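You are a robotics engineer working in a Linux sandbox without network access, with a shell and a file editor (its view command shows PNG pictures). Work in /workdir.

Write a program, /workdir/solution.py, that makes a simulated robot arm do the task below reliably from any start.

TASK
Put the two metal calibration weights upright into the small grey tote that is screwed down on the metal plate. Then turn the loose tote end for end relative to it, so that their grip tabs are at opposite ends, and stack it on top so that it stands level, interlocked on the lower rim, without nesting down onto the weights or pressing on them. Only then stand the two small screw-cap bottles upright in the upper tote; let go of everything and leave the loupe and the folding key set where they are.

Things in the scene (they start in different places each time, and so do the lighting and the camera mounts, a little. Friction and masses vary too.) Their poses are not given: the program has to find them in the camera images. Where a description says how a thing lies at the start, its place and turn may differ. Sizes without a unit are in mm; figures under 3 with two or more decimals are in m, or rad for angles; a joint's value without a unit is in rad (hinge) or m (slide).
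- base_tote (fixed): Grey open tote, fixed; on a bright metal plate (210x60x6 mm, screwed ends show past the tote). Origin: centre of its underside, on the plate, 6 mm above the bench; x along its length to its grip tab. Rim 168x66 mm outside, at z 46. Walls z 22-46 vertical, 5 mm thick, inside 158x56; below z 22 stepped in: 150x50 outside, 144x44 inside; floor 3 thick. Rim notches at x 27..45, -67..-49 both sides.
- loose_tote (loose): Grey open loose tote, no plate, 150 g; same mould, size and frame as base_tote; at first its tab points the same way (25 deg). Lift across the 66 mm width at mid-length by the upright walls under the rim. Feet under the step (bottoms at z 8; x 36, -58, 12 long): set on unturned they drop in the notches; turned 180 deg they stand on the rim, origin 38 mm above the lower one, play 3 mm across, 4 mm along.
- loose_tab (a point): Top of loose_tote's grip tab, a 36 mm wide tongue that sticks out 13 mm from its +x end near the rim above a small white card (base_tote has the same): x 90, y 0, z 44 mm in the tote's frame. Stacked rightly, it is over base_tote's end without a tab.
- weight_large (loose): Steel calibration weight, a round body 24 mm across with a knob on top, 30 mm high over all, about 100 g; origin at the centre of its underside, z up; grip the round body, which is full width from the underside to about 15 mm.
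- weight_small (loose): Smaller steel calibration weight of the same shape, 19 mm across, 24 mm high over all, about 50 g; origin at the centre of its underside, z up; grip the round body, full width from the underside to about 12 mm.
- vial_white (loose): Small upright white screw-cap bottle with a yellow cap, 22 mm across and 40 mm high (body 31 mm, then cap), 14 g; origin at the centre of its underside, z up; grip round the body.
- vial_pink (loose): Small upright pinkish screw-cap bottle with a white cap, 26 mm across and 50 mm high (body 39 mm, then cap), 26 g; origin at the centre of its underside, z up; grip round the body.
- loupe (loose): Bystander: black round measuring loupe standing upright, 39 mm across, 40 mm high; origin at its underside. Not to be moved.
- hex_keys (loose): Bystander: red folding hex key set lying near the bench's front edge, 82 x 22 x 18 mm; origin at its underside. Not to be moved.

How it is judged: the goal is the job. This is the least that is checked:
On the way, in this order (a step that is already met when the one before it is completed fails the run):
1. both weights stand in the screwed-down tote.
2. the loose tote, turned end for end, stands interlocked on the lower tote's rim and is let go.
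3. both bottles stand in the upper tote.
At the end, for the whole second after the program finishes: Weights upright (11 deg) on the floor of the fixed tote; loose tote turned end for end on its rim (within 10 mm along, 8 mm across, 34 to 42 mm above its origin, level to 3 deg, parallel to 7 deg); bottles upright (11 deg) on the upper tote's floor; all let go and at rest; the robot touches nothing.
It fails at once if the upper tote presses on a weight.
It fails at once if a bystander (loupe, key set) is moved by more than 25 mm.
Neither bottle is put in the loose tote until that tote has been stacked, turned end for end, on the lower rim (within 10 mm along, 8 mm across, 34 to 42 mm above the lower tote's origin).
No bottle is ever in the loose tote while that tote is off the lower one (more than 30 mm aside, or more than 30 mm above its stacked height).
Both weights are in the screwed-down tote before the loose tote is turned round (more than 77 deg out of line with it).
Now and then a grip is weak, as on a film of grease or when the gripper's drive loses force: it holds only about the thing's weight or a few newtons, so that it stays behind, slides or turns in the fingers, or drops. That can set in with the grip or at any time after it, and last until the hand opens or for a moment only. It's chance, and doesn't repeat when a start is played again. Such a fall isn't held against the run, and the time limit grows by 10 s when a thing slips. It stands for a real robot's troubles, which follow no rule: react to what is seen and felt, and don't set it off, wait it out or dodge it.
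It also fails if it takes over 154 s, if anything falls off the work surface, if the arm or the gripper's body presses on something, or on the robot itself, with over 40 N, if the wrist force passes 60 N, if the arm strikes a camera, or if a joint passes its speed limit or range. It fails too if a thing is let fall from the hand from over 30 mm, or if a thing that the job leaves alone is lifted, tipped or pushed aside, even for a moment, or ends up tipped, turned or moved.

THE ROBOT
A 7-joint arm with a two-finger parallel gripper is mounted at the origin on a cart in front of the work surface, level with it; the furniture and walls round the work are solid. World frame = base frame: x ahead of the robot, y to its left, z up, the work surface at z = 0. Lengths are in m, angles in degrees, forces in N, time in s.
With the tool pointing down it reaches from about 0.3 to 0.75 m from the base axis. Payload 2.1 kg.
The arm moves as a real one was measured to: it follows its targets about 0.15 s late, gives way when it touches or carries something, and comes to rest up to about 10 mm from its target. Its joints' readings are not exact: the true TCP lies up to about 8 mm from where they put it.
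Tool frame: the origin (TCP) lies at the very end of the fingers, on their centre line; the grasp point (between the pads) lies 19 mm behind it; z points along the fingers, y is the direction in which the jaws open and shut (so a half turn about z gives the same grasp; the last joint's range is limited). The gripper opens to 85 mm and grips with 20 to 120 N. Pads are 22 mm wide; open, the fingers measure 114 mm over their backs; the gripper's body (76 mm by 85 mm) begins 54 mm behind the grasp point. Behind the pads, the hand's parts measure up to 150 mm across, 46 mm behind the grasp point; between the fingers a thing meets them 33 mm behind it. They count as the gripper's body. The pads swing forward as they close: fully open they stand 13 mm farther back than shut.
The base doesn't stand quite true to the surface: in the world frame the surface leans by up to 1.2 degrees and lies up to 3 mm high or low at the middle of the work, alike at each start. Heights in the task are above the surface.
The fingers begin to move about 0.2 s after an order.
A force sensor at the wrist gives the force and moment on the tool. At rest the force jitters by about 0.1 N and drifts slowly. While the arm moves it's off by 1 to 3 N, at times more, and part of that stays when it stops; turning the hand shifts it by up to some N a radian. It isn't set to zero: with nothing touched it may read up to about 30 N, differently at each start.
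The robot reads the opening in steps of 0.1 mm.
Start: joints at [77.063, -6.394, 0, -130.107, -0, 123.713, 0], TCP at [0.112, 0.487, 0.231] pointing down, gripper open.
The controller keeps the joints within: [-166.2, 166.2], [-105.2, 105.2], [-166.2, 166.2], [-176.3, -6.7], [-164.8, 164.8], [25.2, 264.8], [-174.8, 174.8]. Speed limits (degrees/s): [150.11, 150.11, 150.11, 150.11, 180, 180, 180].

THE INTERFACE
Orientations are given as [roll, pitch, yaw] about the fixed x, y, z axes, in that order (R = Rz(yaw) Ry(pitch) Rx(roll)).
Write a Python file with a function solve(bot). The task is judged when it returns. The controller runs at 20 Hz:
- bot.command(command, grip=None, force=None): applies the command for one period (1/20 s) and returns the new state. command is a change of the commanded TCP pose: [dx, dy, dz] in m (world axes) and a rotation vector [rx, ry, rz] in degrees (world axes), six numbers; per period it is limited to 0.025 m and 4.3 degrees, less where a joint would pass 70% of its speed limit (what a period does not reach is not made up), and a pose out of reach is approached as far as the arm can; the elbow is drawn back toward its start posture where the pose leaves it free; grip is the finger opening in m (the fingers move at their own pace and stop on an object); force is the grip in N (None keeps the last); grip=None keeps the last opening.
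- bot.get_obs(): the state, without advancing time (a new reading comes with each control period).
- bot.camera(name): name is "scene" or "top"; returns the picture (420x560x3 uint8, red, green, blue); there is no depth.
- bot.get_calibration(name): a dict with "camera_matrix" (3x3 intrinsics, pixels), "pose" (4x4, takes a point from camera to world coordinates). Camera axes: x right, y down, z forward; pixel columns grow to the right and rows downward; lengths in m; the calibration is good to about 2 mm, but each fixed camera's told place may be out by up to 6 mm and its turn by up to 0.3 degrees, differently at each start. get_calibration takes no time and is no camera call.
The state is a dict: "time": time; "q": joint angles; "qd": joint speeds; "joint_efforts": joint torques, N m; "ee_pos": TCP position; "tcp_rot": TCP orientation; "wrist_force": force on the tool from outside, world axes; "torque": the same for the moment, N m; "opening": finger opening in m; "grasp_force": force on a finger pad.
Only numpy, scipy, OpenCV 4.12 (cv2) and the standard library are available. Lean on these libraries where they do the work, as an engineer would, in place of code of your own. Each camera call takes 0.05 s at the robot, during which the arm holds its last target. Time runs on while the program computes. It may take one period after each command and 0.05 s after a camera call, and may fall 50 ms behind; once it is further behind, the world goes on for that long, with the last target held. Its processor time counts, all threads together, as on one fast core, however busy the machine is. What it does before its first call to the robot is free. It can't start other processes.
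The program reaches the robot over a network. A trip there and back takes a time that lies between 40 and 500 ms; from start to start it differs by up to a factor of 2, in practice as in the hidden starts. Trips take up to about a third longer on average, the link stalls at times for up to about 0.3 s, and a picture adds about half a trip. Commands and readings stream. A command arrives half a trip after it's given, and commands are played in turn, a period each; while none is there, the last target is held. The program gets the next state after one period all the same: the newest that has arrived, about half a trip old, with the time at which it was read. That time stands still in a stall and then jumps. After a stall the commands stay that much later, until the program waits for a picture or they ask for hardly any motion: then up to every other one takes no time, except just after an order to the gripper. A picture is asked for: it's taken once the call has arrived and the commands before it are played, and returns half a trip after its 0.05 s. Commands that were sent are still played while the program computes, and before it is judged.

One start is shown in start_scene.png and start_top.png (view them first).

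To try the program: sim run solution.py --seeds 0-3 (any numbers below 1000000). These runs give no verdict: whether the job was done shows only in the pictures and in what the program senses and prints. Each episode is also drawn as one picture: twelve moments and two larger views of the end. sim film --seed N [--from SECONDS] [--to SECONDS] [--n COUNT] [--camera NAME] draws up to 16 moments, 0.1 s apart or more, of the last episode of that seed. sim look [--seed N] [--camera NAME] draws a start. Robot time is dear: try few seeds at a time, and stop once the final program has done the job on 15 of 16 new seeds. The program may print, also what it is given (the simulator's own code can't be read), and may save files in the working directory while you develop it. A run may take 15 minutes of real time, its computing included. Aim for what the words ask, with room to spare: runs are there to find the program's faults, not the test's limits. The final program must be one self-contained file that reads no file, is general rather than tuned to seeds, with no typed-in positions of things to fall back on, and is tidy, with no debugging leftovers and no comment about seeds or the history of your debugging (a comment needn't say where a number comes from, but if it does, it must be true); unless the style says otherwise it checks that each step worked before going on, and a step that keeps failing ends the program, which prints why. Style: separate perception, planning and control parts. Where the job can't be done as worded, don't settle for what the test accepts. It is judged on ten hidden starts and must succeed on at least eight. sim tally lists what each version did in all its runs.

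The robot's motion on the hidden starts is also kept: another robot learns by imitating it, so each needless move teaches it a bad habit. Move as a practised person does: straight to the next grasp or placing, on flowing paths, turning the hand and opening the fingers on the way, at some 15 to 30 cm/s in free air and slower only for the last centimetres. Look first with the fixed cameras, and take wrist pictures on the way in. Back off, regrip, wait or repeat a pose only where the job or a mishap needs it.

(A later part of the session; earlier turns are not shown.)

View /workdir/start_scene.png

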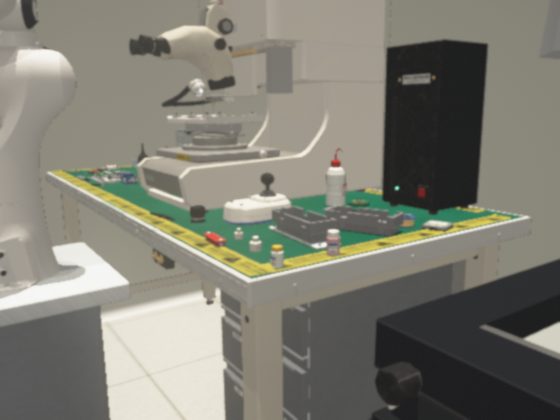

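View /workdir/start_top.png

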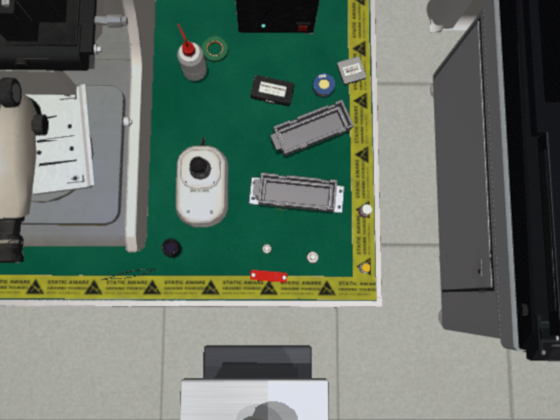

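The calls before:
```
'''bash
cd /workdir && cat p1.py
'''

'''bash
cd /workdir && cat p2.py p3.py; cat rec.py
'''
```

```text
from collections import deque
from dataclasses import dataclass, field
from itertools import product

import cv2
import numpy as np
from scipy import ndimage
from scipy.optimize import least_squares, linear_sum_assignment
from scipy.spatial.transform import Rotation

cv2.setNumThreads(1)


class GiveUp(Exception):
    """The job cannot go on; the message says why."""


# --------------------------------------------------------------------------
# Geometry.  Poses are 4x4 matrices in the bench frame (surface at z = 0);
# a twist is a shift and a small turn about the moved frame's own origin.
# --------------------------------------------------------------------------

MM = 1e-3


def make_pose(position=(0, 0, 0), rotation=np.eye(3)):
    pose = np.eye(4)
    pose[:3, :3], pose[:3, 3] = rotation, position
    return pose


def turn(axis, angle):
    return Rotation.from_euler(axis, angle).as_matrix()


def flat_pose(x, y, z=0.0, yaw=0.0):
    return make_pose((x, y, z), turn("z", yaw))


def hand_pose(position, yaw, lean=np.eye(3)):
    """The tool pointing down, its x axis at a yaw (the jaws close across that), then leant."""
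    return make_pose(position, lean @ turn("z", yaw) @ np.diag([1, -1, -1]))


def yaw_of(pose):
    return np.arctan2(pose[1, 0], pose[0, 0])


def tilt_of(pose):
    return np.arccos(min(1.0, abs(pose[2, 2])))


def wrap(angle):
    return (angle + np.pi) % (2 * np.pi) - np.pi


def unit(vector):
    return vector / np.linalg.norm(vector)


def apply(pose, points):
    return np.asarray(points) @ pose[:3, :3].T + pose[:3, 3]


def moved(pose, twist):
    return make_pose(pose[:3, 3] + twist[:3], Rotation.from_rotvec(twist[3:]).as_matrix() @ pose[:3, :3])


def twist_between(start, end):
    return np.r_[end[:3, 3] - start[:3, 3], Rotation.from_matrix(end[:3, :3] @ start[:3, :3].T).as_rotvec()]


# The bench's height and lean in the robot's base frame.
BASE_FROM_BENCH = make_pose((0, 0, 0.0105), Rotation.from_rotvec((-0.0105, 0.0165, 0)).as_matrix())
BENCH_FROM_BASE = np.linalg.inv(BASE_FROM_BENCH)

LINKS = [(0, .333, 0), (0, 0, -90), (0, .316, 90), (.0825, 0, 90),
         (-.0825, .384, -90), (0, 0, 90), (.088, 0, 90)]  # modified DH: a, d, alpha
TOOL_LENGTH = 0.2804


def arm_frames(joints):
    """The seven joint frames and the tool frame for joint angles in degrees."""
    frames = [BENCH_FROM_BASE]
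    for (a, d, alpha), angle in zip(LINKS, np.radians(joints)):
        ca, sa, c, s = np.cos(np.radians(alpha)), np.sin(np.radians(alpha)), np.cos(angle), np.sin(angle)
        frames.append(frames[-1] @ [[c, -s, 0, a], [s * ca, c * ca, -sa, -d * sa],
                                    [s * sa, c * sa, ca, d * ca], [0, 0, 0, 1]])
    return frames[1:] + [frames[-1] @ make_pose((0, 0, TOOL_LENGTH))]


def hand_speed(state):
    frames = arm_frames(state["q"])
    return np.linalg.norm(jacobian(frames, frames[-1][:3, 3])[:3] @ np.radians(state["qd"]))


def jacobian(frames, point):
    """Twist at a point of the hand per radian of each joint."""
    axes = np.array([f[:3, 2] for f in frames[:7]])
    origins = np.array([f[:3, 3] for f in frames[:7]])
    return np.vstack([np.cross(axes, point - origins).T, axes.T])


# --------------------------------------------------------------------------
# Perception: solid models, drawn over a background and fitted to pictures
# --------------------------------------------------------------------------

def rectangle(x0, x1, y0, y1):
    return np.array([(x0, y0), (x1, y0), (x1, y1), (x0, y1)], float)


def circle(radius, sides=16):
    angles = np.arange(sides) * 2 * np.pi / sides
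    return radius * (1 + 1.64 / sides ** 2) * np.c_[np.cos(angles), np.sin(angles)]


class Solid:
    """A stack of prisms (sizes in mm) whose faces are grouped into paints of one colour each."""

    def __init__(self):
        self.points, self.faces, self.normals, self.layers, self.paint, self.paints = [], [], [], [], [], []

    def add(self, outline, z0, z1, top, side, facets=False, frame=np.eye(4), layer=None):
        """Add a prism with an anticlockwise outline; with facets, each side direction has its own paint."""
        n, first = len(outline), len(self.points)
        self.points += list(apply(frame, MM * np.array([(*p, z) for z in (z0, z1) for p in outline])))
        layer = z0 if layer is None else layer
        faces = [(range(n), (0, 0, -1), top, layer), (range(n, 2 * n), (0, 0, 1), top, layer + 0.01)]
        for i in range(n):
            j = (i + 1) % n
            dx, dy = outline[j] - outline[i]
            paint = f"{side}{round(np.arctan2(dy, dx) * 2 / np.pi) % 4}" if facets else side
            faces.append(((i, j, j + n, i + n), (dy, -dx, 0), paint, layer))
        for corners, normal, paint, order in faces:
            if paint not in self.paints:
                self.paints.append(paint)
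            self.faces.append(first + np.array(corners))
            self.normals.append(frame[:3, :3] @ normal)
            self.paint.append(self.paints.index(paint) + 1)
            self.layers.append(order)
        return self

    def done(self):
        self.points, self.normals, self.layers = map(np.array, (self.points, self.normals, self.layers))
        self.centres = np.array([self.points[f].mean(0) for f in self.faces])
        return self


def tote_solid(plate):
    solid = Solid()

    def box(x0, x1, y0, y1, z0, z1, top="top", side="wall"):
        solid.add(rectangle(x0, x1, y0, y1), z0, z1, top, side, facets=True)

    def ring(outer, inner, z0, z1, spans=None):
        (a, b), (c, d) = outer, inner
        box(c, a, -b, b, z0, z1)
        box(-a, -c, -b, b, z0, z1)
        for x0, x1 in spans or [(-c, c)]:
            box(x0, x1, d, b, z0, z1)
            box(x0, x1, -b, -d, z0, z1)

    if plate:
        solid.add(rectangle(0, 105, -30, 30), -6, 0, "plate_a", "plate_edge")
        solid.add(rectangle(-105, 0, -30, 30), -6, 0, "plate_b", "plate_edge")
    box(-75, 75, -25, 25, 0, 3, top="floor")
    ring((75, 25), (72, 22), 3, 22)
    ring((84, 33), (72, 22), 22, 24)
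    ring((84, 33), (79, 28), 24, 32)
    ring((84, 33), (79, 28), 32, 46, spans=[(-79, -67), (-49, 27), (45, 79)])
    solid.add(rectangle(84, 84.2, -19, 19), 28, 38, "top", "card", layer=32.005)
    solid.add(rectangle(84, 97, -18, 18), 41, 44, "top", "wall", facets=True, layer=32.008)
    return solid.done()


def round_solid(*sections):
    solid = Solid()
    for diameter, z0, z1, top, side in sections:
        solid.add(circle(diameter / 2), z0, z1, top, side)
    return solid.done()


@dataclass
class Kind:
    """One of the four small round things."""
    diameter: float
    height: float
    grip_height: float  # of the finger tips above its underside
    solid: Solid


KINDS = {
    "weight_large": Kind(24 * MM, 30 * MM, 4.5 * MM, round_solid(
        (23.5, 0, 18, "steel", "flank"), (9, 18, 23, "steel", "flank"), (14, 23, 30, "steel", "flank"))),
    "weight_small": Kind(19 * MM, 24 * MM, 4 * MM, round_solid(
        (18.5, 0, 14.5, "steel", "flank"), (7, 14.5, 18.5, "steel", "flank"), (11, 18.5, 24, "steel", "flank"))),
    "vial_white": Kind(22 * MM, 40 * MM, 11 * MM, round_solid(
        (21.5, 0, 31, "white", "flank"), (18, 31, 40, "yellow", "ochre"))),
    "vial_pink": Kind(26 * MM, 50 * MM, 14 * MM, round_solid(
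        (25.5, 0, 39, "pink", "dusky"), (22, 39, 50, "white", "flank"))),
}
BASE_TOTE, LOOSE_TOTE = tote_solid(plate=True), tote_solid(plate=False)
PLATE, FLOOR, RIM, STACK_RISE, TOTE_WIDTH = 6 * MM, 3 * MM, 46 * MM, 38 * MM, 66 * MM


def stacked_pose(base):
    return base @ flat_pose(0, 0, STACK_RISE, np.pi)


def is_over(tote, point):
    """Whether a point lies within a tote's walls, seen from above."""
    x, y, _ = abs(apply(np.linalg.inv(tote), point))
    return x < 79 * MM and y < 28 * MM


SHIFTS = np.eye(6)[:3] * MM  # search directions for fits, each moving an outline by about a millimetre
TURNS = np.eye(6)[3:] * MM / 0.07
ON_BENCH = np.array([SHIFTS[0], SHIFTS[1], TURNS[2]])


class Camera:
    def __init__(self, calibration):
        self.matrix = np.array(calibration["camera_matrix"], float)
        self.pose = BENCH_FROM_BASE @ calibration["pose"]
        self.position = self.pose[:3, 3]

    def project(self, points):
        rays = (np.asarray(points) - self.position) @ self.pose[:3, :3] @ self.matrix.T
        return rays[..., :2] / rays[..., 2:]

    def on_plane(self, pixel, z):
        ray = self.pose[:3, :3] @ np.linalg.solve(self.matrix, [*pixel, 1.0])
        return self.position + ray * (z - self.position[2]) / ray[2]

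    def across(self, point):
        """Two directions square to the line of sight to a point, and that line."""
        sight = unit(point - self.position)
        right = unit(np.cross(self.pose[:3, 1], sight))
        return right, np.cross(sight, right), sight

    def outline(self, points, shape):
        """Mask of the convex hull of some points."""
        mask = np.zeros(shape[:2], np.uint8)
        cv2.fillConvexPoly(mask, cv2.convexHull(np.round(self.project(points)).astype(np.int32)), 1)
        return mask > 0


class Patch:
    """The part of one picture round a solid, compared with drawings of that solid."""
    OVERSAMPLE, LENS_BLUR = 4, 0.62

    def __init__(self, camera, picture, solid, pose, background=None, hidden=None, margin=6, frame=None):
        self.camera, self.solid = camera, solid
        pixels = camera.project(apply(pose, (frame or solid).points))
        size = picture.shape[1::-1]
        self.corner = np.clip(pixels.min(0).astype(int) - margin, 0, np.array(size) - 4)
        end = np.clip(pixels.max(0).astype(int) + margin + 1, self.corner + 4, size)
        self.size = tuple(int(v) for v in end - self.corner)
        self.window = np.s_[self.corner[1]:end[1], self.corner[0]:end[0]]
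        self.picture = picture[self.window].astype(np.float32)
        self.visible = np.ones(self.size[::-1]) if hidden is None else 1.0 - hidden[self.window]
        self.known_background = background is not None
        self.background = background[self.window].astype(np.float32) if self.known_background else None
        self.colours = self.weights = None

    def labels(self, pose):
        solid, k = self.solid, self.OVERSAMPLE
        eye = (self.camera.position - pose[:3, 3]) @ pose[:3, :3]
        to_eye = eye - solid.centres
        front = np.flatnonzero((to_eye * solid.normals).sum(1) > 0)
        order = front[np.lexsort((-np.linalg.norm(to_eye[front], axis=1), solid.layers[front]))]
        pixels = (self.camera.project(apply(pose, solid.points)) - self.corner + 0.5) * k - 0.5
        pixels = np.round(pixels * 16).astype(np.int32)
        labels = np.zeros((self.size[1] * k, self.size[0] * k), np.uint8)
        for face in order:
            cv2.fillConvexPoly(labels, pixels[solid.faces[face]], solid.paint[face], cv2.LINE_8, 4)
        return labels

    def shrink(self, fine):
        small = cv2.resize(fine, self.size, interpolation=cv2.INTER_AREA).astype(np.float32)
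        return cv2.GaussianBlur(small, (0, 0), self.LENS_BLUR)

    def silhouette(self, pose):
        return self.shrink(cv2.compare(self.labels(pose), 0, cv2.CMP_GT)) / 255

    def draw(self, pose):
        table = np.zeros((256, 1, 4), np.uint8)
        table[1:len(self.colours) + 1, 0] = np.c_[np.clip(self.colours, 0, 255), [255] * len(self.colours)]
        layer = self.shrink(cv2.LUT(cv2.merge([self.labels(pose)] * 4), table))
        return layer[..., :3] + (1 - layer[..., 3:] / 255) * self.background

    def guess_background(self, alpha):
        inside = ndimage.binary_dilation(alpha > 0.1)
        nearest = ndimage.distance_transform_edt(inside, return_distances=False, return_indices=True)
        self.background = self.picture[tuple(nearest)]

    def compare(self, pose, tolerance, palette=None):
        """Fit the paints' colours at this pose and return the differences from the picture."""
        labels = self.labels(pose)
        cover = np.stack([self.shrink(cv2.compare(labels, i + 1, cv2.CMP_EQ)) / 255
                          for i in range(len(self.solid.paints))], -1)
        self.alpha = cover.sum(-1)
        if not self.known_background:
            self.guess_background(self.alpha)
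        wanted = (self.picture - (1 - self.alpha[..., None]) * self.background).reshape(-1, 3)
        cover = cover.reshape(len(wanted), -1)
        weights = self.visible.ravel()
        if palette:
            usual, trust = np.array([palette[p] for p in self.solid.paints], float), 100.0
        else:
            usual = np.tile(weights @ wanted / (weights @ self.alpha.ravel() + 1e-6), (cover.shape[1], 1))
            trust = 0.3
        for _ in range(3):
            weighted = cover.T * weights
            self.colours = np.linalg.solve(weighted @ cover + trust * np.eye(len(usual)),
                                           weighted @ wanted + trust * usual)
            difference = wanted - cover @ self.colours
            self.squared = (difference ** 2).mean(1)
            weights = self.visible.ravel() / (1 + self.squared / tolerance ** 2)
        self.weights = weights
        return difference

    def misfit(self, pose, palette=None, tolerance=12.0):
        self.compare(pose, tolerance, palette)
        return float(self.visible.ravel() @ np.log1p(self.squared / tolerance ** 2))

    def gain(self, pose, palette=None, tolerance=25.0):
        """How much better the solid at this pose explains the picture than the background alone."""
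        empty = np.log1p(((self.picture - self.background) ** 2).mean(2) / tolerance ** 2)
        return (self.visible * empty).sum() - self.misfit(pose, palette, tolerance)


def paint_out(patches, poses):
    """Give rival fits in the same window one background, so that their misfits can be compared."""
    alpha = np.max([patch.silhouette(pose) for patch, pose in zip(patches, poses)], 0)
    for patch in patches:
        patch.guess_background(alpha)
        patch.known_background = True


def fit(patches, pose, directions, tolerances=(40, 30, 20, 14, 12, 12), palette=None, stiffness=0.0):
    """Robust Gauss-Newton fit of a pose along the given twists; returns the pose and the amounts moved."""
    start, amounts = pose, np.zeros(len(directions))
    prior = np.diag(np.broadcast_to(stiffness, amounts.shape))
    for count, tolerance in enumerate(tolerances):
        normal, gradient = prior + 10 * np.eye(len(amounts)), -prior @ amounts
        for patch in patches:
            difference = patch.compare(pose, tolerance, palette).ravel()
            if count % 2 == 0:
                patch.slopes = np.array([(patch.draw(moved(pose, d)) - patch.draw(moved(pose, -d))).ravel() / 2
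                                         for d in directions])
            weighted = patch.slopes * np.repeat(patch.weights, 3)
            normal += weighted @ patch.slopes.T
            gradient += weighted @ difference
        amounts += np.clip(1.4 * np.linalg.solve(normal, gradient), -3, 3)
        pose = moved(start, amounts @ directions)
< truncated lines 357-448 >
...   spots.append([plan.points[p][:2] for p in sorted(map(tuple, peaks), key=lambda p: -response[p])])
    return spots


# Colours as shares of a white cap's or of polished steel's, which look much alike from above.
TINTS = {"steel": (.93, .91, .9), "white": (1, 1, 1), "flank": (.6, .58, .57), "pink": (.66, .46, .47),
         "dusky": (.5, .37, .37), "yellow": (.97, .78, .21), "ochre": (.7, .55, .2)}
LYING_TINTS = dict(TINTS, steel=(.7, .68, .67), white=(.75, .75, .75), flank=(.85, .84, .83), dusky=(.8, .6, .6),
                   ochre=(.85, .68, .2))


def find_things(camera, picture, hidden):
    """Poses of the four round things, by name, and the colour of white in this light."""
    pale, orange = find_spots(camera, picture, hidden)
    if len(pale) < 3 or not orange:
        raise GiveUp("the weights and bottles are not all to be seen")
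    pale = pale[:3]
    whites = [cv2.getRectSubPix(picture, (5, 5), tuple(camera.project([*spot, 0.03]))).mean((0, 1)) for spot in pale]
    names = ["weight_large", "weight_small", "vial_pink"]

    def fit_spot(spot, white, names):
        palette = {paint: white * tint for paint, tint in TINTS.items()}
        start = flat_pose(*spot)
        patches = [Patch(camera, picture, KINDS[n].solid, start, frame=KINDS["vial_pink"].solid) for n in names]
        poses = [fit([patch], start, SHIFTS[:2], (50, 40, 30, 20), palette)[0] for patch in patches]
        paint_out(patches, poses)
        return poses, [patch.misfit(pose, palette, 25) for patch, pose in zip(patches, poses)]

    poses, misfits = zip(*(fit_spot(spot, white, names) for spot, white in zip(pale, whites)))
    found = {names[k]: poses[i][k] for i, k in zip(*linear_sum_assignment(misfits))}
    found["vial_white"] = fit_spot(orange[0], np.mean(whites, 0), ["vial_white"])[0][0]
    return found, np.mean(whites, 0)


def lying_pose(kind, middle, heading):
    """Pose of a thing on its side, its middle over a point of the ground and its top toward a heading."""
    return (flat_pose(*middle, heading) @ make_pose((-kind.height / 2, 0, kind.diameter / 2), turn("y", np.pi / 2)))


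def is_lying(pose):
    return pose[2, 2] < 0.5


def middle_of(kind, pose):
    return apply(pose, (0, 0, kind.height / 2))


SEEN = 0.5  # least gain per pixel of a fit that counts as a sighting


def fit_thing(camera, picture, background, hidden, kind, ground, white):
    """(gain per pixel, pose) of a thing standing or lying near a point of the ground, whichever fits best."""
    standing = flat_pose(*ground)
    patch = Patch(camera, picture, kind.solid, standing, background, hidden, margin=12)
    upright, sideways = ({paint: white * tint for paint, tint in tints.items()} for tints in (TINTS, LYING_TINTS))
    tolerances = (60, 50, 40, 30, 25, 25)
    pose = fit([patch], standing, SHIFTS[:2], tolerances, upright)[0]
    options = [(patch.gain(pose, upright), pose)]
    area = patch.alpha.sum()
    for heading in np.arange(8) * np.pi / 4:
        pose = fit([patch], lying_pose(kind, ground, heading), ON_BENCH * [[1], [1], [5]], tolerances, sideways)[0]
        options.append((patch.gain(pose, sideways), pose))
    print('   fit',np.round(ground,3),np.round([o[0]/area for o in options],2))#DBG
    gain, pose = max(options, key=lambda option: option[0])
    return gain / area, pose


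MAT_COLOUR = (45, 120, 88)
SIDE_COLOURS = {"steel": (220, 220, 215), "white": (220, 220, 215), "flank": (175, 175, 170), "pink": (200, 160, 160),
                "dusky": (170, 130, 130), "yellow": (220, 180, 60), "ochre": (190, 150, 50), "top": (120, 120, 120),
                "plate_a": (220, 220, 220), "plate_b": (220, 220, 220), "plate_edge": (160, 160, 160)}


def side_view_shift(camera, picture, placed, reach=12):
    """Pixels by which the things, known from above, appear shifted in the side picture."""
    def features(rgb):
        red, green, blue = np.log(rgb + 20).transpose(2, 0, 1)
        layers = [np.clip(green - red, 0, None), np.clip(red - blue, 0, None) / 2, green / 4]
        return np.dstack([cv2.Sobel(layer, cv2.CV_32F, *order) for layer in layers for order in ((1, 0), (0, 1))])

    drawing = np.full(picture.shape, MAT_COLOUR, np.float32)
    for solid, pose in sorted(placed, key=lambda item: -np.linalg.norm(item[1][:3, 3] - camera.position)):
        patch = Patch(camera, picture, solid, pose, background=drawing)
        patch.colours = np.array([SIDE_COLOURS.get(paint, (95, 95, 95)) for paint in solid.paints])
        drawing[patch.window] = patch.draw(pose)
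    rows, cols = np.nonzero(abs(drawing - MAT_COLOUR).sum(2) > 1)
    r0, r1, c0, c1 = rows.min() - 3, rows.max() + 4, cols.min() - 3, cols.max() + 4
    wanted = features(drawing[r0:r1, c0:c1])
    seen = features(picture[r0 - reach:r1 + reach, c0 - reach:c1 + reach].astype(np.float32))
    score = sum(cv2.matchTemplate(seen[..., k], wanted[..., k], cv2.TM_CCORR) for k in range(6))
    fine = ndimage.zoom(score, (16 * reach + 1) / (2 * reach + 1), order=3, mode="nearest")
    return np.array(np.unravel_index(fine.argmax(), fine.shape))[::-1] / 8 - reach


def finger_setback(opening):
    """How far the finger tips stand behind the TCP."""
    return 57.2 * MM - np.sqrt((57.5 * MM) ** 2 - (opening / 2 - 5.7 * MM) ** 2)


def hand_solid(opening):
    """The gripper and the flange above it, in the tool frame."""
    solid = Solid()
    sideways = make_pose(rotation=np.array([[0, 0, 1], [1, 0, 0], [0, 1, 0]]))

    def slab(corners, width, paint="black", layer=0):
        outline = cv2.convexHull(np.float32(corners)).reshape(-1, 2).astype(float)
        solid.add(outline, -width / 2, width / 2, paint, paint, frame=sideways, layer=layer)

    def bar(a, b, thickness, width):
        slab(np.vstack([circle(thickness / 2, 6) + a, circle(thickness / 2, 6) + b]), width)

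    solid.add(circle(31.5), -184, -172.5, "flange", "flange", layer=-1)
    solid.add(circle(36.6, 24), -172.5, -123, "flange", "black", layer=-0.5)
    slab([(s * y, z) for s in (-1, 1) for y, z in ((36, -124), (41, -106), (21, -74))], 27)
    half, tip = opening / 2 / MM, -finger_setback(opening) / MM
    hinge = np.array([half + 7.5, tip - 44.5])
    swing = np.arctan2(hinge[1] + 101.7, hinge[0] - 13.2) - np.arctan2(44, 37)
    crank = np.array([30.6, -107.7]) + turn("z", swing)[:2, :2] @ (31.5, -3.8)
    for mirror in np.array([(1, 1), (-1, 1)]):
        bar(mirror * (13.2, -101.7), mirror * hinge, 11, 30)
        bar(mirror * (30.6, -107.7), mirror * crank, 11, 10)
        bar(mirror * crank, mirror * (hinge + (18, -6.5)), 10, 24)
        bar(mirror * hinge, mirror * (hinge + (18, -6.5)), 10, 20)
        slab(mirror * rectangle(half + 6, half + 13, tip - 44, tip - 5), 14)
        slab(mirror * rectangle(half + 2, half + 7, tip - 37, tip), 21, "pad")
        slab(mirror * rectangle(half, half + 2, tip - 37, tip), 21)
    return solid.done()


def find_hand(camera, picture, background, pose, opening):
    """The hand's pose as the side camera sees it, moved from a guess across the line of sight only."""
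    solid = hand_solid(opening)
    right, down, sight = camera.across(pose[:3, 3])
    reach = 12
    patch = Patch(camera, picture, solid, pose, background, margin=reach + 2)
    shape = patch.shrink(cv2.compare(patch.labels(pose), solid.paints.index("black") + 1, cv2.CMP_EQ))
    darkened = np.clip(patch.background.mean(2) - patch.picture.mean(2), 0, 60) - 30 * (patch.background.mean(2) > 85)
    score = cv2.matchTemplate(np.float32(darkened), shape[reach:-reach, reach:-reach], cv2.TM_CCORR)
    du, dv = (np.array(cv2.minMaxLoc(score)[3]) - reach) * np.linalg.norm(pose[:3, 3] - camera.position) / camera.matrix[0, 0]
    pose = moved(pose, np.r_[du * right + dv * down, 0, 0, 0])
    directions = MM * np.array([[*right, 0, 0, 0], [*down, 0, 0, 0], [0, 0, 0, *(sight / 0.1)]])
    patch = Patch(camera, picture, solid, pose, background)
    pose = fit([patch], pose, directions, (50, 40, 30, 25, 20, 20))[0]
    return pose if patch.colours[solid.paints.index("black")].mean() < 95 else None


def cap_edge(frames, joints):
    """Points round the edge of the dark cap on top of the wrist, a slanting and slightly bent oval."""
    x, y = circle(1, 48).T
    edge = MM * np.c_[1.0 + 34.8 * x, 33.6 * y, -69.7 + 9.3 * x - 2.3 * (x * x - y * y)]
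    return apply(frames[6] @ flat_pose(0, 0, 0, -np.radians(joints[6])), edge)


def find_cap(camera, picture, edge):
    """Pixels by which the wrist's dark cap appears shifted from where its edge was expected, or None."""
    grey = picture.min(2).astype(np.float32)
    ring = camera.project(edge)
    outward = ring - ring.mean(0)
    outward /= np.linalg.norm(outward, axis=1, keepdims=True)

    def rise(points):
        inner, outer = (ndimage.map_coordinates(grey, (points + k * outward).T[::-1], order=1).T for k in (-0.8, 0.8))
        return outer - inner

    shifts = np.mgrid[-14:15, -14:15].reshape(2, -1).T
    shift = shifts[np.clip(rise(ring + shifts[:, None]), -30, 40).sum(1).argmax()].astype(float)
    steps = np.arange(-2, 2.01, 0.2)
    for _ in range(2):
        slope = rise(ring + shift + steps[:, None, None] * outward)
        peak = np.clip(slope - 0.6 * slope.max(0), 0, None) + 1e-6
        radial, clear = steps @ peak / peak.sum(0), slope.max(0) > 15
        if clear.sum() < 22:
            return None
        design = np.c_[outward, np.ones(len(ring))][clear]
        found = least_squares(lambda p: design @ p - radial[clear], np.zeros(3), loss="soft_l1", f_scale=0.3).x
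        shift += found[:2]
    global DBG; DBG=(ring+shift-found[:2]+radial[:,None]*outward)[clear],clear#DBG
    return shift if abs(found[2]) < 1.5 else None


def arm_outline(camera, shape, frames):
    """Mask of the part of the top picture that the arm may hide."""
    ball = np.vstack([np.c_[circle(r, 10), np.full(10, z)] for r, z in ((0.7, -0.7), (1, 0), (0.7, 0.7))])
    limbs = [[(frames[6], (0, 0, -0.050), 0.046), (frames[6], (0, 0, 0.070), 0.050)],
             [(frames[6], (0, 0, 0.075), 0.035), (frames[6], (0.045, 0.045, 0.080), 0.040)],
             [(frames[6], (0, 0, -0.020), 0.040), (frames[4], (0, -0.010, 0), 0.056)],
             [(frames[4], (0, 0, 0), 0.058), (frames[4], (0, 0.080, 0), 0.052)],
             [(frames[4], (0, 0.085, 0), 0.045), (frames[4], (0, 0.060, -0.170), 0.040)],
             [(frames[4], (0, 0.020, -0.170), 0.060), (frames[3], (0, 0, 0), 0.110)],
             [(frames[7], (0, -0.055, -0.075), 0.022), (frames[7], (0, 0.055, -0.075), 0.022)]]
    return np.any([camera.outline(np.vstack([apply(frame, at) + ball * radius for frame, at, radius in limb]), shape)
                   for limb in limbs], 0)


class HandEye:
    """Kalman filter for where the hand really is among the things that the top camera has placed.

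    State: seven joint offsets; shift (3) and turn (1) of the bench as seen; slant of the top
    camera's rays (2); what is left of the side camera's error (right, down, roll).
    """

    def __init__(self):
        # The starting values are means over recorded runs.
        self.state = np.r_[np.radians([-0.06, 0.53, 0, -0.16, 0.7, -0.02, -0.49]), 0, 0, 1.3 * MM, 0,
                           -0.001, -0.0007, 0, 0, 0]
        self.covariance = np.diag(np.r_[[0.0012] * 7, 7 * MM, 7 * MM, 2 * MM, 0.003, 0.002, 0.002,
                                        0.7 * MM, 1.3 * MM, 0.003] ** 2)

    @staticmethod
    def effect(frames, point):
        """Twist at a point of the hand per unit of each state."""
        effect = np.zeros((6, 16))
        effect[:, :7] = jacobian(frames, point)
        effect[:3, 7:10] = np.eye(3)
        effect[:, 10] = -point[1], point[0] - 0.5, 0, 0, 0, 1
        return effect

    def correction(self, frames):
        return self.effect(frames, frames[-1][:3, 3]) @ self.state

    def update(self, rows, values, errors):
        """Take in a measurement, unless it is far from what is expected."""
        spread = rows @ self.covariance @ rows.T + np.diag(np.square(errors))
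        surprise = values - rows @ self.state
        print('  surprise',np.round(surprise*1e3,1))#DBG
        if surprise @ np.linalg.solve(spread, surprise) > 30:
            return False
        gain = self.covariance @ rows.T @ np.linalg.inv(spread)
        self.state = self.state + gain @ surprise
        self.covariance = self.covariance - gain @ rows @ self.covariance
        return True

    def true_frames(self, joints):
        frames = arm_frames(joints)
        return [moved(frame, self.effect(frames, frame[:3, 3]) @ self.state) for frame in frames]

    def see_cap(self, camera, picture, joints, blur):
        frames = arm_frames(joints)
        edge = cap_edge(frames, joints)
        centre = edge.mean(0)
        axes = np.array(camera.across(centre)[:2])
        effect = self.effect(frames, centre)[:3]
        effect[:2, 11:13] = np.eye(2) * centre[2]
        expected = effect @ self.state
        shift = find_cap(camera, picture, edge + expected)
        if shift is None:
            return False
        seen = camera.on_plane(camera.project(centre + expected) + shift, centre[2])
        return self.update(axes @ effect, axes @ (seen - centre), [0.6 * MM + blur] * 2)

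    def see_hand(self, camera, picture, background, joints, opening, blur):
        frames = arm_frames(joints)
        seen = find_hand(camera, picture, background, moved(frames[-1], self.correction(frames)), opening)
        if seen is None:
            return False
        to_middle = make_pose((0, 0, -0.09))
        middle = frames[-1] @ to_middle
        right, down, sight = camera.across(middle[:3, 3])
        axes = np.array([[*right, 0, 0, 0], [*down, 0, 0, 0], [0, 0, 0, *sight]])
        rows = axes @ self.effect(frames, middle[:3, 3])
        rows[:, 13:] = np.eye(3)
        return self.update(rows, axes @ twist_between(middle, seen @ to_middle), [0.8 * MM + blur] * 2 + [0.006])


def find_clutter(camera, picture, known):
    """Points on top of whatever else stands on the bench, and points of the mat well away from its edges."""
    plan = Plan(camera, picture, 0.020, 3 * MM)
    red, green, blue = plan.rgb.transpose(2, 0, 1)
    bench = np.zeros(red.shape, np.uint8)
    cv2.fillConvexPoly(bench, cv2.convexHull(cv2.findNonZero(np.uint8(ndimage.binary_opening(
        (plan.mat > 0.9) & (green > blue) | (plan.yellow > 0.9), iterations=2)))), 1)
    inland = ndimage.binary_erosion(bench, iterations=20)[::5, ::5]
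    for solid, pose in known:
        bench[plan.sample(ndimage.binary_dilation(camera.outline(apply(pose, solid.points), picture.shape))) > 0] = 0
    disc = np.hypot(*plan.offsets(0.0125)) < 0.0125
    bulky = ndimage.binary_opening(((plan.neutral > 0.5) | (blue > green)) & (bench > 0), disc)
    keys = ndimage.binary_opening(red > 2 * green + 20)
    clutter = np.vstack([plan.points[ndimage.binary_dilation(bulky)] + (0, 0, 0.028), plan.points[keys]])
    return clutter, plan.points[::5, ::5][inland] * (1, 1, 0)
```

```text


# --------------------------------------------------------------------------
# Planning
# --------------------------------------------------------------------------

WEIGHTS, BOTTLES = ("weight_large", "weight_small"), ("vial_pink", "vial_white")
WRIST_RANGE = np.radians(160)
PICK_MARGIN, RELEASE_MARGIN = 22 * MM, 9 * MM  # opening beyond a thing's width
TOTE_GRIP_HEIGHT = 22 * MM
TALLEST = PLATE + RIM  # of the things that stand on the bench
LOOKOUT = np.array([0.19, 0.29, 0.17])  # the arm hides none of the bench from here


@dataclass
class Grasp:
    tips: np.ndarray  # where the finger tips end up
    yaw: float
    width: float
    opening: float
    lean: np.ndarray = field(default_factory=lambda: np.eye(3))

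    @property
    def tcp(self):
        return self.tips - self.lean[:, 2] * finger_setback(self.width)


def reachable_yaws(yaw, place, step=np.pi):
    """The hand yaws, a whole number of steps from this one, that the last joint allows at a place."""
    yaws = yaw + step * np.arange(-round(3 * np.pi / step), round(3 * np.pi / step) + 1)
    return yaws[abs(yaws - np.arctan2(place[1], place[0])) < WRIST_RANGE]


def border(half_length, half_width, z):
    """Points round a rectangle, sizes in mm."""
    along, across = np.linspace(-half_length, half_length, 36), np.linspace(-half_width, half_width, 12)
    return MM * np.array([(x, y, z) for x in along for y in across[[0, -1]]]
                         + [(x, y, z) for x in along[[0, -1]] for y in across])


TOTE_EDGES = np.vstack([border(84, 33, 46), border(79, 28, 46), border(72, 22, 22),
                        border(6, 18, 44)[::3] + (91 * MM, 0, 0)])


def obstacles(sight, but):
    """Points on the upper edges of everything except the named thing."""
    points = [sight.clutter, apply(sight.base, np.vstack([TOTE_EDGES, border(105, 30, 2)]))]
    if but != "loose_tote":
        points.append(apply(sight.loose, TOTE_EDGES))
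    points += [apply(pose, solid.points[::2]) for solid, pose in sight.solids(set(sight.things) - {but})]
    return np.vstack(points)


def clearance(points, grasp):
    """Least gap between the open hand and the points."""
    local = apply(np.linalg.inv(hand_pose(grasp.tips, grasp.yaw, grasp.lean)), points) / MM
    half, gap = grasp.opening / 2 / MM, 100
    for behind, half_width, half_span in ((0, 11, half + 14), (38, 15, half + 31), (70, 20, 70), (120, 40, 70),
                                          (180, 90, 90)):
        beyond = np.c_[abs(local[:, 0]) - half_width, abs(local[:, 1]) - half_span, local[:, 2] + behind]
        gap = (np.linalg.norm(np.clip(beyond, 0, None), axis=1) + np.minimum(beyond.max(1), 0)).min(initial=gap)
    return gap * MM


def crowding(points, grasp):
    """Cost, comparable to radians of turning, of a grasp with little room round it."""
    near = np.linalg.norm(points[:, :2] - grasp.tips[:2], axis=1) < 0.11
    return (max(0, 12 * MM - clearance(points[near], grasp)) / (3.5 * MM)) ** 2


def off_the_walls(sight, tips):
    """Finger tips inside a tote are kept near its centre line, for the pads to pass its step."""
    tote = sight.tote_under(tips)
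    if tote is None:
        return tips
    x, y, z = apply(np.linalg.inv(tote), tips)
    return apply(tote, (x, np.clip(y, -6 * MM, 6 * MM), z))


def plan_pick(sight, name, hand_yaw, place_yaw):
    """Grasp of a standing thing with room for the fingers and little turning, before and after."""
    kind, points = KINDS[name], obstacles(sight, name)
    tips = off_the_walls(sight, sight.things[name][:3, 3] + (0, 0, kind.grip_height))
    options = [(penalty, Grasp(tips, yaw, kind.diameter, kind.diameter + margin))
               for margin, penalty in ((PICK_MARGIN, 0), (PICK_MARGIN - 8 * MM, 1.5))
               for yaw in reachable_yaws(place_yaw, tips, np.radians(7.5))]
    return min(options, key=lambda option: option[0] + crowding(points, option[1]) + abs(option[1].yaw - hand_yaw)
               + 1.2 * abs(option[1].yaw - place_yaw))[1]


def plan_order(sight, names, tote, spacing, hand):
    """Order the two things and give each a place along the tote, for the shortest way: [(name, x)]."""
    def length(plan):
        stops = [hand] + [p for name, x in plan for p in (sight.things[name][:3, 3], apply(tote, (x, 0, 0)))]
        return np.linalg.norm(np.diff(stops, axis=0)[:, :2], axis=1).sum()

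    return min((list(zip(names[::i], (j * spacing, -j * spacing))) for i in (1, -1) for j in (1, -1)), key=length)


def plan_place(sight, name, tote, x):
    """(place, hand yaw) for a thing in a tote: at x along it, unless something is in the way there."""
    kind, points = KINDS[name], obstacles(sight, name)
    yaw = min(reachable_yaws(yaw_of(tote) + np.pi / 2, tote[:3, 3]), key=abs)

    def cost(along):
        tips = apply(tote, (along, 0, FLOOR + kind.grip_height))
        gap = clearance(points, Grasp(tips, yaw, kind.diameter, kind.diameter + RELEASE_MARGIN))
        return 30 * max(0, 4 * MM - gap) + abs(along - x)

    return apply(tote, (min([x, *np.linspace(-36, 36, 13) * MM], key=cost), 0, FLOOR)), yaw


def plan_tote_grasp(sight, hand_yaw):
    """Grasp of the loose tote, and the hand yaw that sets it down end for end, for the least turning."""
    loose, stack = sight.loose, stacked_pose(sight.base)
    turns = wrap(yaw_of(stack) - yaw_of(loose)) + np.array([0, -2 * np.pi, 2 * np.pi])
    _, yaw, end_yaw = min((abs(yaw - hand_yaw) + abs(angle) + 0.5 * abs(yaw + angle), yaw, yaw + angle)
                          for yaw in reachable_yaws(yaw_of(loose), loose[:3, 3]) for angle in turns
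                          if abs(yaw + angle - np.arctan2(stack[1, 3], stack[0, 3])) < WRIST_RANGE)
    grasp = Grasp(apply(loose, (0, 0, TOTE_GRIP_HEIGHT)), yaw, TOTE_WIDTH, 84 * MM,
                  loose[:3, :3] @ turn("z", -yaw_of(loose)))
    gap = clearance(obstacles(sight, "loose_tote"), grasp)
    grasp.opening = float(np.clip(grasp.opening + gap - 9 * MM, 76 * MM, 84 * MM))
    return grasp, end_yaw


def plan_lying_pick(sight, name, hand_yaw):
    """Grasp from above of a thing on its side: across it or, where walls forbid that, more along it."""
    kind, pose, points = KINDS[name], sight.things[name], obstacles(sight, name)
    tips = off_the_walls(sight, apply(pose, (0, 0, 0.4 * kind.height)) - (0, 0, kind.diameter / 2 - 4 * MM))
    heading, options = np.arctan2(pose[1, 2], pose[0, 2]), []
    for yaw in reachable_yaws(heading, tips, np.radians(15)):
        across, along = abs(np.cos(yaw - heading)), abs(np.sin(yaw - heading))
        width = kind.diameter * across + kind.height * along
        centre = tips + pose[:3, 2] * 0.1 * kind.height * along
        grasp = Grasp(centre, yaw, width, width + 14 * MM)
        options.append((crowding(points, grasp) + 8 * across * along + 2 * along + 0.3 * abs(yaw - hand_yaw), grasp))
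    return min(options, key=lambda option: option[0])[1]


def plan_righting(sight, name, grasp_yaw):
    """A free spot, heading and two leaning grasps that turn a lying thing upright by a quarter turn.

    Returns the heading to lay it in, the grasp that takes it lying and the one that leaves it standing.
    """
    kind, points, here = KINDS[name], obstacles(sight, name)[::2], sight.things[name][:3, 3]
    heading = np.arctan2(*sight.things[name][1::-1, 2])
    reach = np.linalg.norm(sight.inland, axis=1)
    options = []
    for spot, side in product(sight.inland[(reach > 0.41) & (reach < 0.62) & (sight.inland[:, 1] < 0.02)], (1, -1)):
        if sight.tote_under(spot) is not None:
            continue
        yaw = np.arctan2(spot[1], spot[0]) + side * np.pi / 2
        lay_yaw = grasp_yaw + wrap(yaw - heading)
        hand_yaw = min(reachable_yaws(yaw, spot), key=lambda y: abs(y - lay_yaw))
        pivot = np.array([-np.sin(yaw), np.cos(yaw), 0])
        grasps = [Grasp(spot + (0, 0, 10.5 * MM), hand_yaw, kind.diameter, kind.diameter + PICK_MARGIN,
                        Rotation.from_rotvec(pivot * angle).as_matrix()) for angle in (np.pi / 4, -np.pi / 4)]
        gap = min(clearance(points, grasp) for grasp in grasps)
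        gap = min(gap, np.linalg.norm(points[:, :2] - spot[:2], axis=1).min() - kind.height)
        options.append((np.linalg.norm(spot - here) + 0.02 * abs(wrap(yaw - heading)) - 10 * min(gap, 0.02),
                        yaw, *grasps))
    return min(options, key=lambda option: option[0])[1:]


def height_over(points, start, end, radius):
    """Top of the tallest thing within a radius of the straight way between two places."""
    way = end[:2] - start[:2]
    share = np.clip((points[:, :2] - start[:2]) @ way / (way @ way + 1e-9), 0, 1)
    near = np.linalg.norm(points[:, :2] - start[:2] - share[:, None] * way, axis=1) < radius
    return points[near, 2].max(initial=TALLEST)


def viewpoint(camera, place):
    """A place back toward the robot from which the arm does not hide the given one from above."""
    x = camera.position[0] + 0.8 * (place[0] - 0.04 - camera.position[0]) - 0.09
    y = place[1] if np.hypot(x, place[1]) > 0.34 else np.copysign(np.sqrt(0.34 ** 2 - x ** 2), place[1] + 0.03)
    return np.array([x, y, 0.13])


# --------------------------------------------------------------------------
# Control
# --------------------------------------------------------------------------

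PERIOD = 0.05
CRUISE, TURN_RATE, LEAN_RATE, RAMP = 0.27, np.radians(72), np.radians(40), 0.45  # m/s, rad/s, rad/s, s
CLIMB, SINK, CREEP, VERTICAL_ACCELERATION = 0.20, 0.15, 0.022, 0.7
SENSOR_HEIGHT = 0.28  # above the TCP


class Dropped(Exception):
    """The fingers have closed past the thing they carried."""


class WeakGrip(Exception):
    """The pads lost their force while the thing was still being lifted."""


@dataclass
class Contact:
    height: float  # of the TCP when it began
    wrench: np.ndarray

    def offset(self):
        """Where, sideways of the tool's axis, it acts."""
        fx, fy, fz, mx, my, _ = self.wrench
        return np.array([-my - SENSOR_HEIGHT * fx, mx - SENSOR_HEIGHT * fy, 0]) / fz


def progress(duration):
    """Shares of a move done after each period, with soft start and stop."""
    times = (np.arange(max(2, round(duration / PERIOD))) + 0.5) * PERIOD
    speed = np.sin(np.pi / 2 * np.clip(np.minimum(times, times[::-1]) / RAMP, 0, 1)) ** 2
    return np.cumsum(speed) / speed.sum()


class Arm:
    """Makes the hand, as the cameras place it, follow a goal pose."""
    # The arm's compliance and friction, fitted to test moves.
    JOINT_STIFFNESS = np.diag([24, 47, 37, 16, 24, 27, 9.0])
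    FLANGE_STIFFNESS = np.diag([800, 800, 800, 10, 10, 10.0])
    FRICTION = np.array([0.56, 1.9, 0.55, 0.62, 0.61, 0.85, 0.30])
    BIAS = np.array([0.2, 0.94, 0.3, -0.43, -0.04, -0.14, 0])
    DRAG = 0.03  # radial lag (m) and pitch lag (rad) per m/s of vertical speed
    DEAD_ZONE = np.array([1, 1, 1, 1, 2, 2, 3]) * 0.0012

    def __init__(self, bot, hand_eye):
        self.bot, self.hand_eye = bot, hand_eye
        self.read(bot.get_obs())
        self.sent = self.frames[-1]
        self.position, self.yaw, self.lean = self.pose[:3, 3].copy(), yaw_of(self.pose), np.eye(3)
        self.rise, self.payload = 0.0, 0.0  # m/s, N
        self.push, self.trim = np.zeros(6), np.zeros(6)
        self.goals = deque([self.goal] * 10, 10)
        self.wrenches = deque([self.wrench], 8)
        self.squeezes = deque([0.0], 2)
        self.order = {}
        self.watch_grip()

    @property
    def goal(self):
        return hand_pose(self.position, self.yaw, self.lean)

    def read(self, state):
        self.state, self.opening = state, state["opening"]
        self.wrench = np.r_[state["wrist_force"], state["torque"]]
        self.frames = arm_frames(state["q"])
        self.correction = self.hand_eye.correction(self.frames)
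        self.pose = moved(self.frames[-1], self.correction)

    def grip(self, opening, force=None):
        """Order the fingers with the next command."""
        self.order = {"grip": opening, "force": force}

    def watch_grip(self, least_opening=-1.0, least_squeeze=-1.0):
        """From now on, a smaller opening raises Dropped and a smaller pad force WeakGrip."""
        self.least_opening, self.least_squeeze = least_opening, least_squeeze

    def lead(self):
        """Offset of the target that overcomes most of the joints' friction on their way to the goal."""
        tool = jacobian(self.frames, self.frames[-1][:3, 3])
        flange = jacobian(self.frames, apply(self.frames[6], (0, 0, 0.107)))
        inverse = np.linalg.pinv(tool)
        elbow_drift = (np.eye(7) - inverse @ tool)[:, 2] * -0.2 * np.radians(self.state["q"][2])
        to_go = inverse @ twist_between(self.pose, self.goal) + elbow_drift
        torque = 0.85 * self.FRICTION * np.clip(to_go / self.DEAD_ZONE, -1, 1) - self.BIAS + self.payload * tool[2]
        x, y = unit(self.position[:2])
        drag = self.DRAG * self.rise * np.array([-x, -y, 0, -y, x, 0])
        return tool @ np.linalg.solve(self.JOINT_STIFFNESS + flange.T @ self.FLANGE_STIFFNESS @ flange, torque) + drag

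    def update_trim(self):
        """Integrate what error is left while the hand moves slowly."""
        travel = twist_between(self.goals[0], self.goals[-1])
        if np.linalg.norm(travel[:3]) > 0.018 or np.linalg.norm(travel[3:]) > 0.08:
            self.trim *= 0.9
            return
        # The readings are late, so they are compared with the nearest of the earlier goals.
        misses = np.array([twist_between(self.pose, goal) for goal in list(self.goals)[:6]])
        miss = misses[np.linalg.norm(misses * (1, 1, 1, 0.3, 0.3, 0.3), axis=1).argmin()]
        limit = np.array([8 * MM] * 3 + [0.02] * 3)
        self.trim = np.clip(self.trim + 0.08 * np.clip(miss, -limit / 4, limit / 4), -limit, limit)

    def step(self, touching=False):
        """Send one period's command; while touching, the corrections stay as they are."""
        self.goals.append(self.goal)
        if not touching:
            self.push += 0.5 * (self.lead() - self.push)
            self.update_trim()
        change = twist_between(self.sent, moved(self.goal, self.push + self.trim - self.correction))
        change /= max(1, np.linalg.norm(change[:3]) / 0.02, np.linalg.norm(change[3:]) / np.radians(4.1))
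        self.sent = moved(self.sent, change)
        to_base = BASE_FROM_BENCH[:3, :3]
        order, self.order = self.order, {}
        self.read(self.bot.command(np.r_[to_base @ change[:3], np.degrees(to_base @ change[3:])], **order))
        self.wrenches.append(self.wrench)
        self.squeezes.append(self.state["grasp_force"])
        if self.opening < self.least_opening:
            self.watch_grip()
            self.payload = 0.0
            raise Dropped
        if max(self.squeezes) < self.least_squeeze:
            self.watch_grip(self.least_opening)
            self.rise = 0.0
            raise WeakGrip

    def approach_height(self, height, speed, end_speed=0.0):
        """Move the goal one period toward a height, within the speed and acceleration limits."""
        gap = height - self.position[2]
        wanted = np.sign(gap) * min(speed, np.sqrt(end_speed ** 2 + 1.1 * VERTICAL_ACCELERATION * abs(gap)),
                                    max(end_speed, abs(gap) / PERIOD))
        self.rise += np.clip(wanted - self.rise, -VERTICAL_ACCELERATION * PERIOD, VERTICAL_ACCELERATION * PERIOD)
        self.position[2] += self.rise * PERIOD

    def fly(self, target, yaw, lean, leave, cruise, opening=None, go_on=False):
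        """Rise to the height `leave`, arc over at `cruise` and sink to the target, as one flowing move.

        With go_on the hand arrives still sinking, for `lower` to take over.
        """
        while self.position[2] + max(self.rise, 0) * 0.1 < leave:
            self.approach_height(max(cruise, leave + 5 * MM), CLIMB)
            self.step()
        self.watch_grip(self.least_opening)
        if opening is not None:
            self.grip(opening)
        start, start_yaw, start_lean = self.position.copy(), self.yaw, self.lean
        way, middle = (target - start)[:2], (target + start)[:2] / 2
        round_the_base = unit(middle) * max(0, 0.34 - np.linalg.norm(middle))
        leaning = Rotation.from_matrix(lean @ start_lean.T).as_rotvec()
        shares = progress(RAMP + max(np.linalg.norm(way) / CRUISE, 0.15, np.hypot(
            (yaw - start_yaw) / TURN_RATE, np.linalg.norm(leaning) / LEAN_RATE)))
        sinking = min(6, np.sqrt(2 * max(0, cruise - target[2]) / VERTICAL_ACCELERATION) / PERIOD)
        for count, share in enumerate(shares):
            self.position[:2] = start[:2] + share * way + 4 * share * (1 - share) * round_the_base
            self.yaw = start_yaw + share * (yaw - start_yaw)
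            self.lean = Rotation.from_rotvec(share * leaning).as_matrix() @ start_lean
            if len(shares) - count <= sinking:
                self.approach_height(target[2] - 0.02 * go_on, SINK)
            else:
                self.approach_height(max(cruise, start[2] + share * (cruise - start[2])), CLIMB)
            self.step()

    def aim(self, pose):
        """Take over a nearby pose as the goal, all but its height."""
        self.position[:2] = pose[:2, 3]
        self.yaw += wrap(yaw_of(pose) - self.yaw)
        self.lean = pose[:3, :3] @ hand_pose(self.position, self.yaw)[:3, :3].T

    def settle(self, height, tolerance, patience=1.5):
        """Go to a height and wait until the hand is still and within a tolerance of the goal."""
        for _ in range(int((patience + abs(height - self.position[2]) / SINK) / PERIOD)):
            error = twist_between(self.pose, self.goal)
            if (np.linalg.norm(error[:2]) < tolerance and np.linalg.norm(error[3:]) < 10 * tolerance
                    and abs(self.pose[2, 3] - height) < max(3 * MM, tolerance) and hand_speed(self.state) < 0.015):
                return
            self.approach_height(height, SINK)
            self.step()

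    def lower(self, height, speed, until_touch=False):
        """Go down to a height, the last centimetres at a speed; with until_touch, creep on a little past it.

        Stops on contact and returns it, or None.  A weak grip gives way at a low force, so a light
        but lasting push also counts.
        """
        light, firm, end = (1.8, 3.5, height - 9 * MM) if until_touch else (4.0, 6.0, height)
        free, pushes, at_end = np.median(self.wrenches, 0), [], 0
        while self.pose[2, 3] > end + 1.2 * MM and at_end < 20:
            limit = SINK if self.position[2] > height + 0.05 else speed
            if not until_touch:
                self.approach_height(end, limit)
            elif self.position[2] > height + 5 * MM:
                self.approach_height(height + 5 * MM, limit, CREEP)
            else:
                self.approach_height(end, CREEP)
            at_end += self.position[2] < end + MM
            time = self.state["time"]
            self.step(touching=bool(pushes))
            if self.state["time"] == time:
                continue
            wrench = self.wrench - free
            pushes = pushes + [(wrench[2], self.pose[2, 3])] if wrench[2] > light else []
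            if len(pushes) > 1 and min(force for force, _ in pushes[-2:]) > firm or len(pushes) > 6 and self.rise > -0.03:
                self.position[2], self.rise = self.pose[2, 3], 0.0
                return Contact(min(pushes[0][1], self.pose[2, 3] + 6 * MM), wrench)
        return None

    def wait_for_fingers(self, done, patience=1.5):
        """Hold still until done(fingers are still) says so."""
        for _ in range(int(patience / PERIOD)):
            earlier, time = self.opening, self.state["time"]
            self.step(touching=True)
            if done(self.state["time"] > time and abs(self.opening - earlier) < 0.25 * MM):
                return


_solve=solve
def solve(bot):
    import pickle,os,traceback
    L=dict(steps=[],pics=[],cal={c:bot.get_calibration(c) for c in('top','scene')})
    FAULT=eval(open('fault.txt').read());fault=None
    for sd,v in FAULT.items():
        if np.allclose(pickle.load(open(f'data/{sd}.pkl','rb'))['top_cal']['pose'],L['cal']['top']['pose']): fault=v
    Z=dict(n=-1,p=None,t=None)
    class P:
        def command(s,c,**k):
            a=J.arm
            if k.get('grip')==0: Z['n']+=1;Z['p']=a.position.copy()
            if fault and Z['n']==fault[0]:
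                d=np.linalg.norm((a.position-Z['p'])[:2])
                if Z['t'] is None and dict(lift=a.position[2]>.03,mid=d>.03,over=d>.05 and a.rise<-.06 and abs(c[0])+abs(c[1])<.002)[fault[1]]:
                    Z['t']=0;k=dict(grip=a.opening+.008);print('INJECT',fault,a.state['time']);a.least_squeeze=-1
                elif Z['t'] is not None:
                    Z['t']+=1
                    if Z['t']==4: k=dict(grip=0.0001)
            o=bot.command(c,**k);a=getattr(J,'arm',None);L['steps'].append((c,k,o,a.goal,a.correction,a.trim.copy()));return o
        def camera(s,n):
            im=bot.camera(n);L['pics'].append((n,im,bot.get_obs(),len(L['steps'])));return im
        def get_obs(s): return bot.get_obs()
        def get_calibration(s,n): return bot.get_calibration(n)
    J=Job.__new__(Job)
    try:
        J.__init__(P());L['init']=(J.sight.base,J.sight.loose,dict(J.sight.things),J.sight.side.matrix);J.run()
    except GiveUp as r: print('Stopped:',r)
    except Exception: print(traceback.format_exc())
    try: L['state']=J.sight.hand_eye.state
    except Exception: pass
    f='data/r%d.pkl'%os.getpid();pickle.dump(L,open(f,'wb'));print('FILE',f)
```

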